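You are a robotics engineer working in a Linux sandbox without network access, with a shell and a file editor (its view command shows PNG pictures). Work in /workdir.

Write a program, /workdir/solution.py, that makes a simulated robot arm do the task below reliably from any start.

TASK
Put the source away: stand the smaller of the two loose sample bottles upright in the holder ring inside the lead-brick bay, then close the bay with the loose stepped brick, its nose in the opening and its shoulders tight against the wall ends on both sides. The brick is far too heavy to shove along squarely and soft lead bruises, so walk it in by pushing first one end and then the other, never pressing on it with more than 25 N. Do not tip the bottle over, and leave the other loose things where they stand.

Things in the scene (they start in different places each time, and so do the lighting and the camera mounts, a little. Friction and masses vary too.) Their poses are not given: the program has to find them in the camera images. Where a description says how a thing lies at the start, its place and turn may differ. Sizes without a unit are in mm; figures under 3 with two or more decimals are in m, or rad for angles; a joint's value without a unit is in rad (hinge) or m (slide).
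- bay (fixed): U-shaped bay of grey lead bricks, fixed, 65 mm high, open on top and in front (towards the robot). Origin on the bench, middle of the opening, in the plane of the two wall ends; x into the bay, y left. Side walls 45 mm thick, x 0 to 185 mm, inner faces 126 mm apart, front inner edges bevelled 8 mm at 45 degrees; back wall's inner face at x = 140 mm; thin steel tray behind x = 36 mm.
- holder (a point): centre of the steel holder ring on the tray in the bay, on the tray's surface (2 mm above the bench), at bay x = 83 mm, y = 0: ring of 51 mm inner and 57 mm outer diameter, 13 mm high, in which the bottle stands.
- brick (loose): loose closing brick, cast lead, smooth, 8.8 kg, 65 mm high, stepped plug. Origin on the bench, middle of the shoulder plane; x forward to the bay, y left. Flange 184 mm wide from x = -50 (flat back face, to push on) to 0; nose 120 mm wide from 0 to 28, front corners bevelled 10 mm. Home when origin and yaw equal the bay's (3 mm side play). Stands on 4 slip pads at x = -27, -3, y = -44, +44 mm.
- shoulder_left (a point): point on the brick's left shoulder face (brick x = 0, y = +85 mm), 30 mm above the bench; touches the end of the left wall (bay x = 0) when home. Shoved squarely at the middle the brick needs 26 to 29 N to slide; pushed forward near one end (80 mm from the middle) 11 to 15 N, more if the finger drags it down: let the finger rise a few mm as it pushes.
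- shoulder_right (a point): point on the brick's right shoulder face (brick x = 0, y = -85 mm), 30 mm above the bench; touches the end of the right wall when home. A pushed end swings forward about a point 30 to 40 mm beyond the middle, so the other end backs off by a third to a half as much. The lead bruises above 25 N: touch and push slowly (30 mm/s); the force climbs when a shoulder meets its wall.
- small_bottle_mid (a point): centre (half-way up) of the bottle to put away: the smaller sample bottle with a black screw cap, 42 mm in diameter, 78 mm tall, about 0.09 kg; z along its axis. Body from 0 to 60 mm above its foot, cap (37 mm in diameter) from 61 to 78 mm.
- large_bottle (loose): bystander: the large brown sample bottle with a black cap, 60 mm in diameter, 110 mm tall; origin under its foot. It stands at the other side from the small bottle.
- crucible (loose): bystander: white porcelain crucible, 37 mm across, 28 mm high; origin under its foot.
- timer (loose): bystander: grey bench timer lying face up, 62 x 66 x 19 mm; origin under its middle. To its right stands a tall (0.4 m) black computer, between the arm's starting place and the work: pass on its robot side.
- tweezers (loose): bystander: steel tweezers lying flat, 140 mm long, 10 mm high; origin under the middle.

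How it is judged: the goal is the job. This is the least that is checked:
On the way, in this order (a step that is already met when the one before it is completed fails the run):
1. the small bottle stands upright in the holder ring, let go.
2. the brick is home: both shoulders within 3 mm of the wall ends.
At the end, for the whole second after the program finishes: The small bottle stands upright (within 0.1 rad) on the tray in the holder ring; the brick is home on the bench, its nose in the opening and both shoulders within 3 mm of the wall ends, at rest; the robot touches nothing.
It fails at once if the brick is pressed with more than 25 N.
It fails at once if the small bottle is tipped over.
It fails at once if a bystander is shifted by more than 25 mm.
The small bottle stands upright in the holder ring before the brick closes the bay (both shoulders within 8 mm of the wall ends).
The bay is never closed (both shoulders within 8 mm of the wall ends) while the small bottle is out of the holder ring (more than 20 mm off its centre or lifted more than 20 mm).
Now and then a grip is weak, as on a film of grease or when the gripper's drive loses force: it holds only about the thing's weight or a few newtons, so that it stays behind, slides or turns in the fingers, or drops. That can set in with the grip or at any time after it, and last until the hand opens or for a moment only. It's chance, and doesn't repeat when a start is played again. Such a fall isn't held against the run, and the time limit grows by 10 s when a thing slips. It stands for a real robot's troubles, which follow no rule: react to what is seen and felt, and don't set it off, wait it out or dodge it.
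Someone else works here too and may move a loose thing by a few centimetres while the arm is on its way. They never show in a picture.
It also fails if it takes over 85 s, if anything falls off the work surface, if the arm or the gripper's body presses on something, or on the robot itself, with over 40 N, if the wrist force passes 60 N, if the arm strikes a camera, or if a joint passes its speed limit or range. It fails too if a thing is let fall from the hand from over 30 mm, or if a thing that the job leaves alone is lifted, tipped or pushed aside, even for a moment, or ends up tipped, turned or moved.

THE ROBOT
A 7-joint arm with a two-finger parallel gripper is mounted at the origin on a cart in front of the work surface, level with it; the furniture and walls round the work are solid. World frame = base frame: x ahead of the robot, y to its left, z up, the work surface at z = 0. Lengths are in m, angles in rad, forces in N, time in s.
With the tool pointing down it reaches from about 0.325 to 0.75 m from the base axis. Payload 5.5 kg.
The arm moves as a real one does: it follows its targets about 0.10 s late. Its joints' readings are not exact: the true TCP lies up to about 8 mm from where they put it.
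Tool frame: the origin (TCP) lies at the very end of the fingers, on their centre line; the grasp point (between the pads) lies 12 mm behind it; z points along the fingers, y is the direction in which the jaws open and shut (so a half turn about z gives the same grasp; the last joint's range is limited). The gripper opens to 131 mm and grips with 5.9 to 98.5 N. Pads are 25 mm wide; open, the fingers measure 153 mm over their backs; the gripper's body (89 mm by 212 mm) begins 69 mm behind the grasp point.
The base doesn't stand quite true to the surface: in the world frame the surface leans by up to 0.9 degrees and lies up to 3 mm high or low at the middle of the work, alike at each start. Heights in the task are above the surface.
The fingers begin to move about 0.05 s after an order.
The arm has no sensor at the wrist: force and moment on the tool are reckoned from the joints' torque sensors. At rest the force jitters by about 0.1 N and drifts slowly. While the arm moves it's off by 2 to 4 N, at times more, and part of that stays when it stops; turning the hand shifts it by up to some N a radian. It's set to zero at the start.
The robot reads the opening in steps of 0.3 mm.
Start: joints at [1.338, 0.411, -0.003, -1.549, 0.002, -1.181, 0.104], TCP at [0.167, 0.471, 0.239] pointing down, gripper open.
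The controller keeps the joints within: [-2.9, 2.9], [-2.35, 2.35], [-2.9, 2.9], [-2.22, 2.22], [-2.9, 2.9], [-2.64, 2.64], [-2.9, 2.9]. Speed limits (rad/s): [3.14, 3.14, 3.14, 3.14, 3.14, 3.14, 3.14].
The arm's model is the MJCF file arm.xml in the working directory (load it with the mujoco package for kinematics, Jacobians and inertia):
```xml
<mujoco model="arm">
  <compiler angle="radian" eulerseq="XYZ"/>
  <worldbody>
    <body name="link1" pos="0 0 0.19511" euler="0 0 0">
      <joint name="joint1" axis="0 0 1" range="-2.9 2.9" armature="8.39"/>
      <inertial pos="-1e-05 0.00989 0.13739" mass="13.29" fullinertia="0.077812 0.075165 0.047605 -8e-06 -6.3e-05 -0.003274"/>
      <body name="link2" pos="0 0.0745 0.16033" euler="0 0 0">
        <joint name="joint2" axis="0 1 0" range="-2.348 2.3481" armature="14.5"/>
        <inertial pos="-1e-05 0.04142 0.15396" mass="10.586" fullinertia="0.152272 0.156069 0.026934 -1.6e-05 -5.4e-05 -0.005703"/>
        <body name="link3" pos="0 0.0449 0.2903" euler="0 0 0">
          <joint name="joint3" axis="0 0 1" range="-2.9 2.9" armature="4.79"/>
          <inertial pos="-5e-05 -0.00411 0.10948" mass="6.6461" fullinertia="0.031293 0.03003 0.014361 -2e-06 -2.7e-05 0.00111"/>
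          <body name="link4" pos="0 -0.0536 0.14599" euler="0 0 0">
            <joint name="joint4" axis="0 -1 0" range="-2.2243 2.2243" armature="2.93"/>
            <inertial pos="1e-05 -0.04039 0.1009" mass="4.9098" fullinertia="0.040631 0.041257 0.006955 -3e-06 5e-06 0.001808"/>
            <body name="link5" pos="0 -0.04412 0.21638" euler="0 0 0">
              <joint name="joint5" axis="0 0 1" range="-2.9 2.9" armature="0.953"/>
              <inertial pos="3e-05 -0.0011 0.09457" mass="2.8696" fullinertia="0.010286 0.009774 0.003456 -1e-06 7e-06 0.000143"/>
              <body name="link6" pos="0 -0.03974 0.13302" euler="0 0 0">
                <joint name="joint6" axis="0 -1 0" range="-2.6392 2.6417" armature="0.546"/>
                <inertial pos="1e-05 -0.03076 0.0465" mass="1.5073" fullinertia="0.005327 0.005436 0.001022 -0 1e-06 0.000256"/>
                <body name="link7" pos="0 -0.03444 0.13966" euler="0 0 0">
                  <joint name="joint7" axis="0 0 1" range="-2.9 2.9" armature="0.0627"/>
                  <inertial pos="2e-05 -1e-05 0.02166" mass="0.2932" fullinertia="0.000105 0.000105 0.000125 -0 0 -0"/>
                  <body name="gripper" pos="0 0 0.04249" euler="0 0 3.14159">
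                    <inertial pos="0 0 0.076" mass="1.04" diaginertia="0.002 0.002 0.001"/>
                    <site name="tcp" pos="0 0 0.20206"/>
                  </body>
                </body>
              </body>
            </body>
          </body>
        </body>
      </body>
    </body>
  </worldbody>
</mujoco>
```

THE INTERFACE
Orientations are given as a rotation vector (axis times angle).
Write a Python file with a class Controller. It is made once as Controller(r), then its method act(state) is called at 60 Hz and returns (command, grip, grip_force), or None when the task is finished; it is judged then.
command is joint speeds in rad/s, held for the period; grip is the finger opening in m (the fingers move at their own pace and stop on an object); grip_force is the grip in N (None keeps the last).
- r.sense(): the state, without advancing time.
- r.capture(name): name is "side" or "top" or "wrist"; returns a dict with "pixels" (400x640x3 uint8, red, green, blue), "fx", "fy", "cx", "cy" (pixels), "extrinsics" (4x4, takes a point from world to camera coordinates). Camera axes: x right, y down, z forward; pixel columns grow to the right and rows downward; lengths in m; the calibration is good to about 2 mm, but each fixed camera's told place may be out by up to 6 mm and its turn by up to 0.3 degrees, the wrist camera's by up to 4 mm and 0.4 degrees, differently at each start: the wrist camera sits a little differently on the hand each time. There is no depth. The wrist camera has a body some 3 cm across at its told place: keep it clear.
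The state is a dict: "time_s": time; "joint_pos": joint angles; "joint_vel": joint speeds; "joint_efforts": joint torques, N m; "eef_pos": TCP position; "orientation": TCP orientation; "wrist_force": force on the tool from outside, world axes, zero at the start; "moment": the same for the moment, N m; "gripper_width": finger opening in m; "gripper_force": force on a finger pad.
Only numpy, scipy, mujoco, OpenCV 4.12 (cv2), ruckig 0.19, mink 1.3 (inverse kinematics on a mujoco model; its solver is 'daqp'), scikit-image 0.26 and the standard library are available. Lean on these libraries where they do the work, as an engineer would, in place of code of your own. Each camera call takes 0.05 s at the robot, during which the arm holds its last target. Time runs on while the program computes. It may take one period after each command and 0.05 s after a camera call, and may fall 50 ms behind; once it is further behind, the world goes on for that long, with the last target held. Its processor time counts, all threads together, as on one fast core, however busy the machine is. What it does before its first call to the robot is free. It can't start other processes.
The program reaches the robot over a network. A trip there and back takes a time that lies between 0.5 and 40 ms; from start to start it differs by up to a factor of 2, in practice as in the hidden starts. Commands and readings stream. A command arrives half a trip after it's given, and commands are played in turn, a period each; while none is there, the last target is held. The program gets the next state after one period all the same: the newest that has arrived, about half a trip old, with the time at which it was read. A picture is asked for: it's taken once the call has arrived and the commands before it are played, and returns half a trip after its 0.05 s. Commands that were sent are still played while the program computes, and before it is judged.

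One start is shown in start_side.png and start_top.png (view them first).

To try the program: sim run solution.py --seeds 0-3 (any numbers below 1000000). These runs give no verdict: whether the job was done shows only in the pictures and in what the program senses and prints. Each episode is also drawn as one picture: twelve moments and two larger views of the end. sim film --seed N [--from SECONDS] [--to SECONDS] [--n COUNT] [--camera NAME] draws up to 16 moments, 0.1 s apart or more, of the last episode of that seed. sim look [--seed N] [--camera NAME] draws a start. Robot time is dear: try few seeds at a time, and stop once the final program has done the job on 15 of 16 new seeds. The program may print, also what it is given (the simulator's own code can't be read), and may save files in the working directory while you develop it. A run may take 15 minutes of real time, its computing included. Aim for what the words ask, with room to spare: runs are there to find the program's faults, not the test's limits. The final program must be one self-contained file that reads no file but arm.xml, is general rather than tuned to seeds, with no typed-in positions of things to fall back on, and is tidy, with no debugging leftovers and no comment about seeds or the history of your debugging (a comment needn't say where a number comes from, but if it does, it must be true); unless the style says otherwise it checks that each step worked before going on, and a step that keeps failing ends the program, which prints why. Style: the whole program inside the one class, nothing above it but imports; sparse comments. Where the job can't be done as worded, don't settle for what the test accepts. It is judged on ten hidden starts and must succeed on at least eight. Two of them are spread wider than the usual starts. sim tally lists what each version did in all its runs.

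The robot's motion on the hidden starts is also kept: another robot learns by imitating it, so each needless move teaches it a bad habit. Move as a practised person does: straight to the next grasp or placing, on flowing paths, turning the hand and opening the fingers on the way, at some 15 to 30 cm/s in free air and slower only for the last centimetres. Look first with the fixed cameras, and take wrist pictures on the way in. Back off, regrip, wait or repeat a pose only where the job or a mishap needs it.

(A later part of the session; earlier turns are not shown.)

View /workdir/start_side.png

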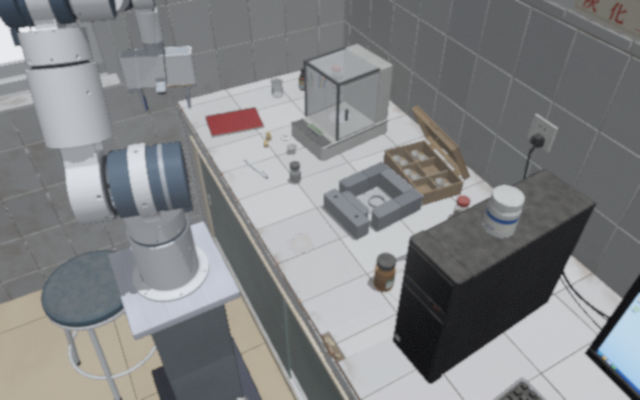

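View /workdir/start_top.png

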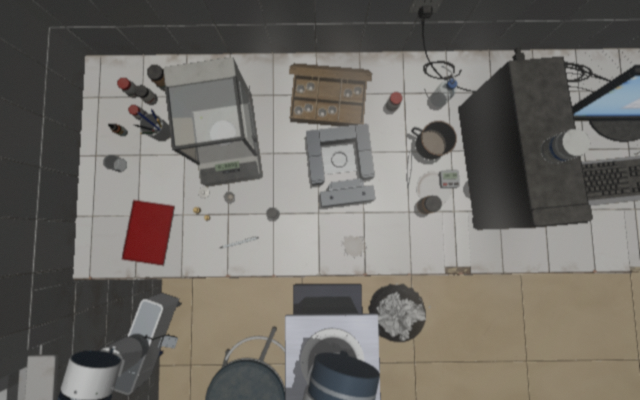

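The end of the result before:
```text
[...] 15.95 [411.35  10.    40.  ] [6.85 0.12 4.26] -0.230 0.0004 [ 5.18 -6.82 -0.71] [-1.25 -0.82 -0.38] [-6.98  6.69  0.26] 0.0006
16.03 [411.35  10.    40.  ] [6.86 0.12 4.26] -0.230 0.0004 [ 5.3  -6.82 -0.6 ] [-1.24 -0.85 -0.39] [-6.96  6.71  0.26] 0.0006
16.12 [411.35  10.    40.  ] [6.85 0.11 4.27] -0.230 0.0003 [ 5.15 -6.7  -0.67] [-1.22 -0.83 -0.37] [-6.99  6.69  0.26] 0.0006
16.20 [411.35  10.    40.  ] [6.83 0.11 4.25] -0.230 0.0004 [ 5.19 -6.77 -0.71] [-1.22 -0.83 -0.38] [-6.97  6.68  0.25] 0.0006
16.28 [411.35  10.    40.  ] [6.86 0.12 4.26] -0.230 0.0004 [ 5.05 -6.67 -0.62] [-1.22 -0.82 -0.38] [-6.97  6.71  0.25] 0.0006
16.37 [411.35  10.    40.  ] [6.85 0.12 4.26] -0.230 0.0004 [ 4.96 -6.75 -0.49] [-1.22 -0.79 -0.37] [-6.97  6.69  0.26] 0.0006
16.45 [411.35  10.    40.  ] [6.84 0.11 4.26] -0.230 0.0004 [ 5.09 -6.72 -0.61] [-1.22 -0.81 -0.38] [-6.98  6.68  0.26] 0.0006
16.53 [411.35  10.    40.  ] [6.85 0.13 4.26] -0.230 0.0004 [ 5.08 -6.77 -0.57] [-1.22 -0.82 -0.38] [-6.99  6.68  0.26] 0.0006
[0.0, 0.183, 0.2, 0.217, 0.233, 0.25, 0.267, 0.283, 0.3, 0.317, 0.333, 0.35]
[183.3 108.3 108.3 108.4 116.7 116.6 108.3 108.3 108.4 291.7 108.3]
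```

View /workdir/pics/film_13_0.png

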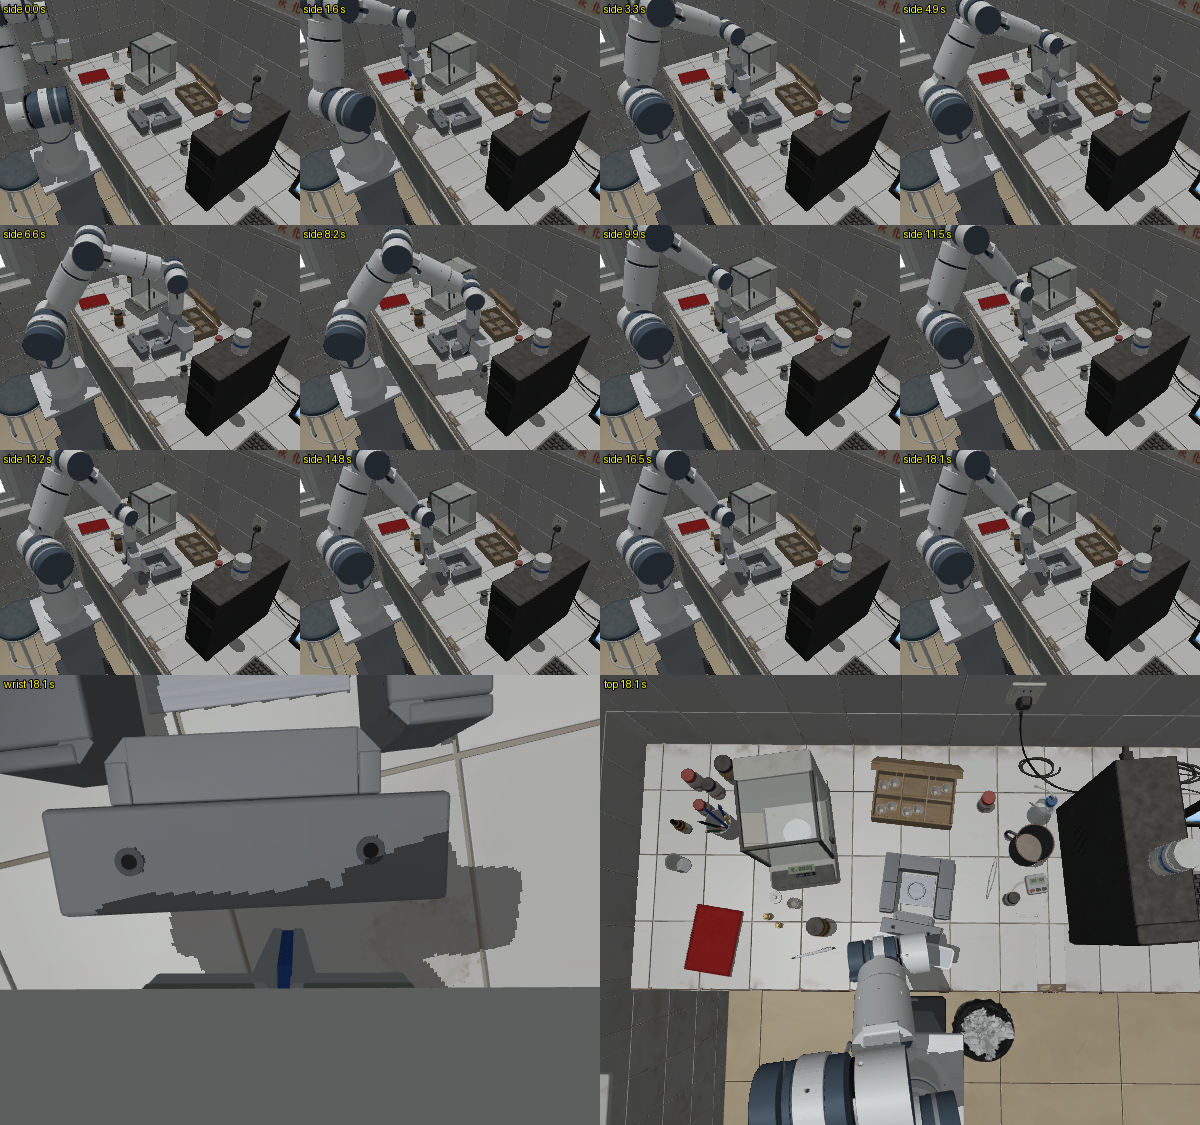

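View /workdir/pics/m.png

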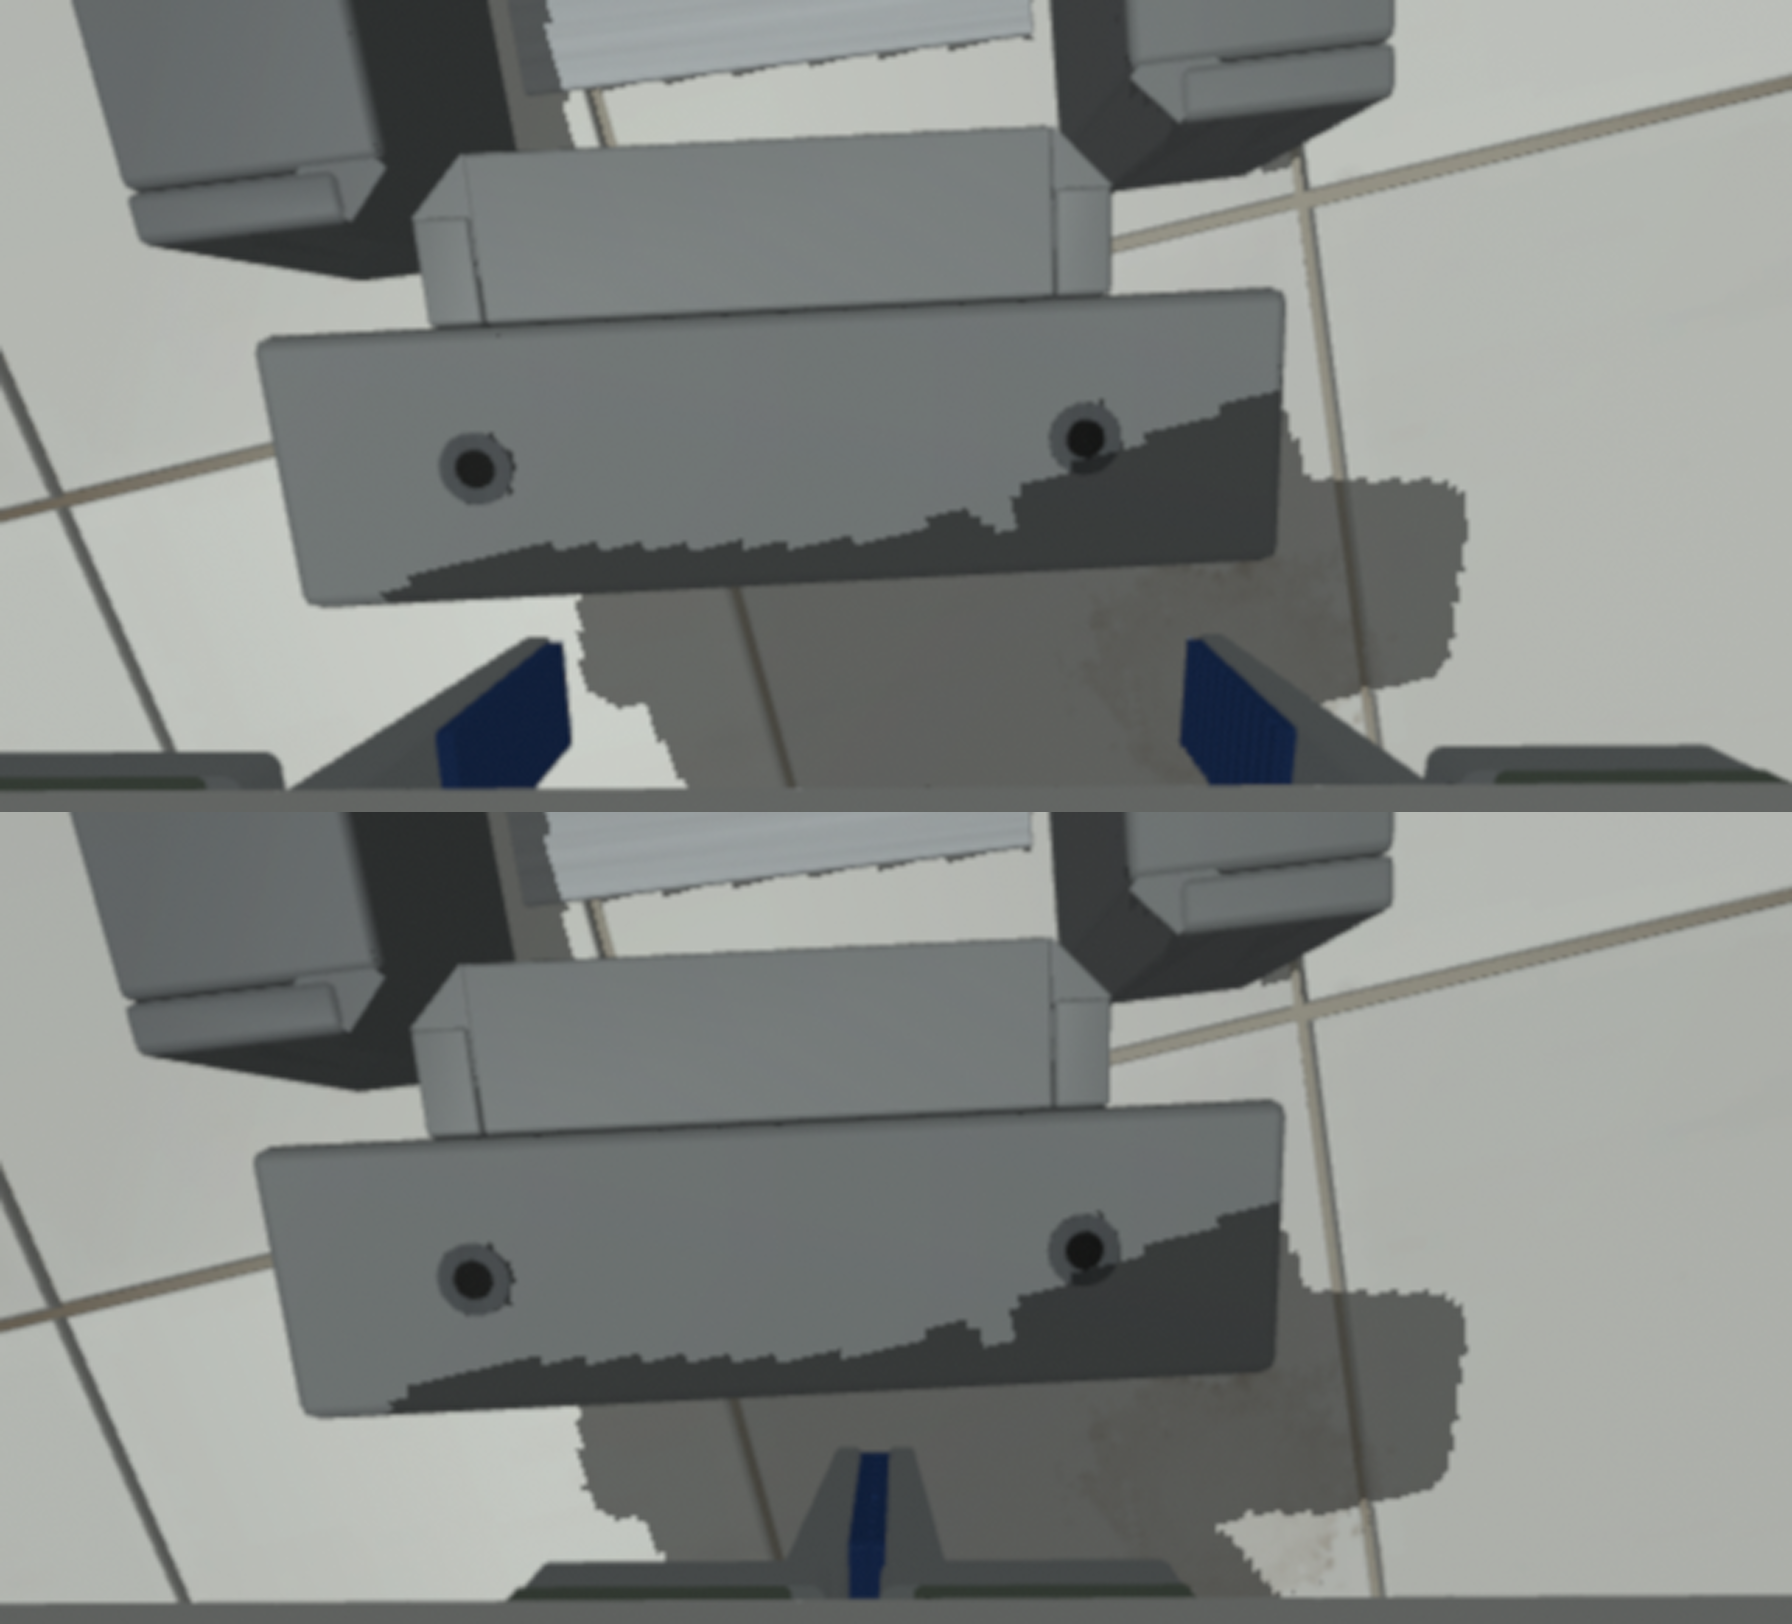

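```bash
cd /workdir; cat > vis.py <<'E'
import pickle,cv2,numpy as np,time
from scipy.spatial.transform import Rotation as Rot
from scipy.optimize import least_squares
np.set_printoptions(precision=1,suppress=True,linewidth=200)
def rot(a): return np.array([[np.cos(a),-np.sin(a)],[np.sin(a),np.cos(a)]])
def proj(c,P):
    Q=P@c['extrinsics'][:3,:3].T+c['extrinsics'][:3,3]
    return Q[...,:2]/Q[...,2:]*[c['fx'],c['fy']]+[c['cx'],c['cy']]
def outline(poly,z,step=.004):
    out=[]
    for a,b in zip(poly,np.roll(poly,-1,0)):
        L=np.linalg.norm(b-a);t=(b-a)/L;n=int(L/step)
        for k in range(1,n): out.append([*(a+t*L*k/n),z,-t[1],t[0],0])
    return np.array(out)
def circle(r,z,c=(0,0),n=32):
    a=np.arange(n)*2*np.pi/n
    return np.c_[c[0]+r*np.cos(a),c[1]+r*np.sin(a),a*0+z,np.cos(a),np.sin(a),a*0]
BAYP=np.array([[0,71],[0,108],[185,108],[185,-108],[0,-108],[0,-71],[8,-63],[140,-63],[140,63],[8,63]])/1e3
BRICKP=np.array([[-50,92],[0,92],[0,60],[18,60],[28,50],[28,-50],[18,-60],[0,-60],[0,-92],[-50,-92]])/1e3
BAY=outline(BAYP,.0645);BRICK=outline(BRICKP,.0645)
def place(pose,P): return Rot.from_euler('xyz',pose[3:]).apply(P)+pose[:3]
def prep(c,wrist):
    c['log']=np.log(cv2.cvtColor(c['pixels'],cv2.COLOR_RGB2GRAY).astype('f4')+10)
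    c['rows']=262 if wrist else 400
    return c
def samp(im,uv): return cv2.remap(im,uv.astype('f4'),None,cv2.INTER_LINEAR,borderMode=cv2.BORDER_REPLICATE)
def search(c,shape,pose,radius,yaws,s):
    h=np.linalg.norm(shape[:,:2],axis=1).max()+s; n=int(h/s)+1; m=n+int(radius/s)
    g=np.arange(-m,m+1)*s
    X,Y=np.meshgrid(g+pose[0],g+pose[1],indexing='ij')
    uv=proj(c,np.dstack([X,Y,X*0+pose[2]+shape[0,2]]))
    im=cv2.GaussianBlur(samp(c['log'],uv),(0,0),.7)
    G=cv2.Sobel(im,-1,0,1)+1j*cv2.Sobel(im,-1,1,0)
    G=G*G/(abs(G)**2+.3**2)*(uv[...,1]<c['rows'])
    F=cv2.GaussianBlur(np.dstack([G.real,G.imag]).astype('f4'),(0,0),.7)
    best=-9,None
    for a in yaws:
        ij=np.round(shape[:,:2]@rot(a).T/s).astype(int)+n
        N=((shape[:,3]+1j*shape[:,4])*np.exp(1j*a))**2
        T=np.zeros((2*n+1,2*n+1,2),'f4');T[ij[:,0],ij[:,1]]=np.c_[N.real,N.imag]/len(N)
        sc=cv2.matchTemplate(F,T,cv2.TM_CCORR);i=np.unravel_index(sc.argmax(),sc.shape)
        if sc[i]>best[0]: best=sc[i],np.array([g[i[0]+n]+pose[0],g[i[1]+n]+pose[1],pose[2],pose[3],pose[4],a])
    return best
def refine(c,shape,pose,sig,reaches=(5,3,2)):
    p0=pose.copy()
    for reach in reaches:
        P=place(pose,shape[:,:3]);uv=proj(c,P)
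        t=proj(c,place(pose,shape[:,:3]+1e-3*np.cross([0,0,1],shape[:,3:])))-uv;t/=np.linalg.norm(t,axis=1)[:,None]
        n=np.c_[-t[:,1],t[:,0]]
        ok=(uv>3).all(1)&(uv<[637,c['rows']]).all(1)
        o=np.arange(-reach-1,reach+1.01,.25)
        pr=sum(samp(c['log'],uv[:,None]+o[:,None]*n[:,None]+k*t[:,None]) for k in(-1,0,1))/3
        g=abs(pr[:,6:]-pr[:,:-6]);o=o[3:-3]
        pk=(g[:,1:-1]>=g[:,2:])&(g[:,1:-1]>g[:,:-2])
        w=pk*np.tanh(g[:,1:-1]/.15)*np.exp(-.5*(o[1:-1]/reach)**2)
        k=w.argmax(1);w=w.max(1);seen=ok.sum();ok&=w>.15
        tgt=uv+o[1:-1][k][:,None]*n
        def res(d):
            return np.r_[np.sqrt(w[ok])*((proj(c,place(p0+d*sig,shape[ok,:3]))-tgt[ok])*n[ok]).sum(1)]
        d0=(pose-p0)/sig
        r0=res(d0);J=np.array([res(d0+e*1e-3)-r0 for e in np.eye(6)]).T*1e3
        d=d0*0
        for _ in range(6):
            r=r0+J@d;W=1/(1+(r/(.25*reach))**2)
            d=np.linalg.solve(J.T@(J*W[:,None])+np.eye(6)*2,-J.T@(W*r0)-2*d0)
        pose=p0+(d0+d)*sig
    return pose,(abs(r)<.8).sum()/max(seen,1),(tgt[ok],r)
def draw(c,items,f=2):
    im=cv2.resize(c['pixels'][...,::-1],None,fx=f,fy=f,interpolation=cv2.INTER_CUBIC)
    for sh,p in items:
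        for u in proj(c,place(p,sh[:,:3])): cv2.circle(im,tuple(np.round((u+.5)*f-.5).astype(int)),1,(0,0,255),-1)
    return im
SIG=np.array([.02,.02,.005,.01,.01,.2])
def rel(b,k): return np.r_[rot(-b[5])@(k-b)[:2],(k-b)[[2,5]]]*1e3
if __name__=='__main__':
  ims=[]
  for i in range(12):
    st,c=pickle.load(open(f'd/start{i}.pk','rb'));c=prep(c['top'],0);t=time.time()
    s1,b=search(c,BAY-[.09,0,0,0,0,0],np.array([.62,0,0,0,0,0]),.25,np.arange(-.6,.61,.05),.004)
    b[:2]-=rot(b[5])@[.09,0]
    S=SIG*[1,1,.3,.3,.3,1]
    b,q1,_=refine(c,BAY,b,S,(2,1.5))
    s2,k=search(c,BRICK,b-[.05,0,0,0,0,0],.07,b[5]+np.arange(-.6,.61,.05),.003)
    k,q2,_=refine(c,BRICK,k,S,(2,1.5))
    print(i,b*1e3,rel(b,k),f'{s1:.2f} {s2:.2f} {q1:.2f} {q2:.2f} {time.time()-t:.2f}')
    u=proj(c,b[:3]).astype(int)*5;ims.append(draw(c,[(BAY,b),(BRICK,k)],5)[u[1]-320:u[1]+180,u[0]-240:u[0]+240])
  cv2.imwrite('pics/m.png',np.vstack([np.hstack(ims[i:i+4]) for i in range(0,12,4)]))
  log,pics=pickle.load(open('d/exp1.pk','rb'))
  ims=[]
  for i,(n,st,c) in enumerate(pics):
    if n!='wrist' or i in(1,7): continue
    c=prep(c,1);t=time.time()
    b=np.array([.524,0,0,0,0,-.1])
    s1,b=search(c,BAY,b,.016,b[5]+np.arange(-.06,.061,.02),.002);b,q1,_=refine(c,BAY,b,SIG)
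    s2,k=search(c,BRICK,b-[.04,0,0,0,0,0],.04,b[5]+np.arange(-.4,.41,.04),.002);k,q2,_=refine(c,BRICK,k,SIG)
    print(i,b*1e3,k*1e3,rel(b,k),f'{s1:.2f} {s2:.2f} {q1:.2f} {q2:.2f} {time.time()-t:.2f}')
    ims.append(draw(c,[(BAY,b),(BRICK,k)],1.5)[:420])
  cv2.imwrite('pics/m2.png',np.vstack([np.hstack(ims[i:i+2]) for i in range(0,10,2)]))
E
OMP_NUM_THREADS=1 python vis.py
```

View /workdir/pics/m.png

View /workdir/pics/m2.png

```text
0 [ 523.     0.5    0.4   -0.    -0.2 -121.8] [-28.9   1.2   0.   87.4] 0.70 0.67 0.78 0.86 0.10
1 [589.8 -55.1  -0.3   0.1   0.2 106.5] [-40.1   0.4   0.    6.4] 0.67 0.58 0.94 0.57 0.10
2 [ 597.9    0.8   -0.3   -0.1    0.1 -103.7] [ -34.1    2.7    0.  -157.2] 0.65 0.63 0.96 0.90 0.10
3 [589.7   1.9   0.    0.1   0.   25.5] [ -37.7    0.6    0.2 -133. ] 0.69 0.59 0.94 0.89 0.10
4 [592.9 -49.   -0.2   0.1   0.1 -54.5] [ -33.     6.3    0.  -127.3] 0.65 0.50 0.92 0.81 0.10
5 [ 612.9   17.4   -0.    -0.1   -0.  -111.3] [ -28.7   -3.5   -0.1 -111.8] 0.69 0.61 0.91 0.98 0.10
6 [573.5 -91.1   0.1   0.   -0.1 -21.9] [-26.5   4.    0.  -65.8] 0.66 0.51 0.96 0.97 0.11
7 [492.  -38.7   0.3   0.   -0.1 -61.7] [-35.4   6.7   0.2  95.6] 0.73 0.53 0.93 0.77 0.10
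8 [575.   19.4   0.3  -0.   -0.1  69.4] [-26.5  -1.8   0.  -52.4] 0.69 0.57 0.97 0.95 0.10
9 [618.4 -48.4   0.1   0.   -0.   63.2] [-28.8   8.8   0.  149.8] 0.69 0.61 0.96 0.97 0.10
10 [518.6 -28.4  -0.1   0.    0.  -82.9] [-31.9   2.9   0.1 110.2] 0.66 0.53 0.89 0.77 0.10
11 [ 487.4 -103.9    0.1   -0.     0.  -107.1] [ -67.5  -23.8   -0.  -138.8] 0.63 0.40 0.99 0.77 0.11
2 [ 509.6    4.9   -5.1    6.1   -2.7 -108.5] [486.5  15.   -5.1  11.4  -4.3 -34. ] [-24.    7.5   0.   74.6] 0.39 0.77 0.88 0.98 0.07
3 [ 517.2    6.6   -0.4    2.2    0.2 -114.5] [488.8  16.9  -2.6   3.4  -2.3 -27.7] [-29.4   6.9  -2.2  86.8] 0.51 0.75 0.86 0.97 0.07
4 [ 517.3    6.6   -0.4    2.2    0.2 -115.2] [488.8  17.   -2.8   3.6  -2.9 -28.1] [-29.6   7.   -2.4  87. ] 0.56 0.73 0.88 0.98 0.07
5 [ 517.3    7.6   -1.     6.     2.1 -118.8] [512.1   3.8  -0.9   6.1   2.1 -39. ] [-4.7 -4.4  0.1 79.8] 0.63 0.17 0.80 0.77 0.07
6 [ 521.3    6.     0.5   -2.    -1.9 -115.1] [491.9  17.6  -1.8  -0.7  -4.2 -29. ] [-30.6   8.2  -2.3  86.1] 0.32 0.70 0.98 1.00 0.07
8 [ 513.4    7.    -0.7    1.1   -0.  -166.6] [489.   15.1  -1.6   2.4  -2.  -33.4] [-25.4   3.9  -0.9 133.2] 0.31 0.63 0.59 0.89 0.07
9 [520.7   4.8  -1.1  -0.9   0.3 -42.4] [488.8  15.1  -1.6   3.6  -2.6 -32.9] [-32.3   9.   -0.5   9.5] 0.16 0.67 0.31 0.85 0.07
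10 [ 515.5    4.9    0.4    4.9    0.8 -104.3] [ 495.7   10.3   -1.8    9.4    1.8 -182. ] [-20.3   3.4  -2.2 -77.7] 0.26 0.66 0.67 0.90 0.07
13 [ 515.8    4.7    0.7    3.3    0.1 -111.8] [ 495.3   10.3   -1.7    6.8   -3.  -181.8] [-21.    3.2  -2.4 -70. ] 0.30 0.74 0.68 0.90 0.07
14 [ 516.     4.7    0.7    3.    -0.  -113.1] [ 495.3   10.2   -1.7    7.    -3.1 -182. ] [-21.2   3.1  -2.4 -68.9] 0.30 0.73 0.68 0.88 0.07
```

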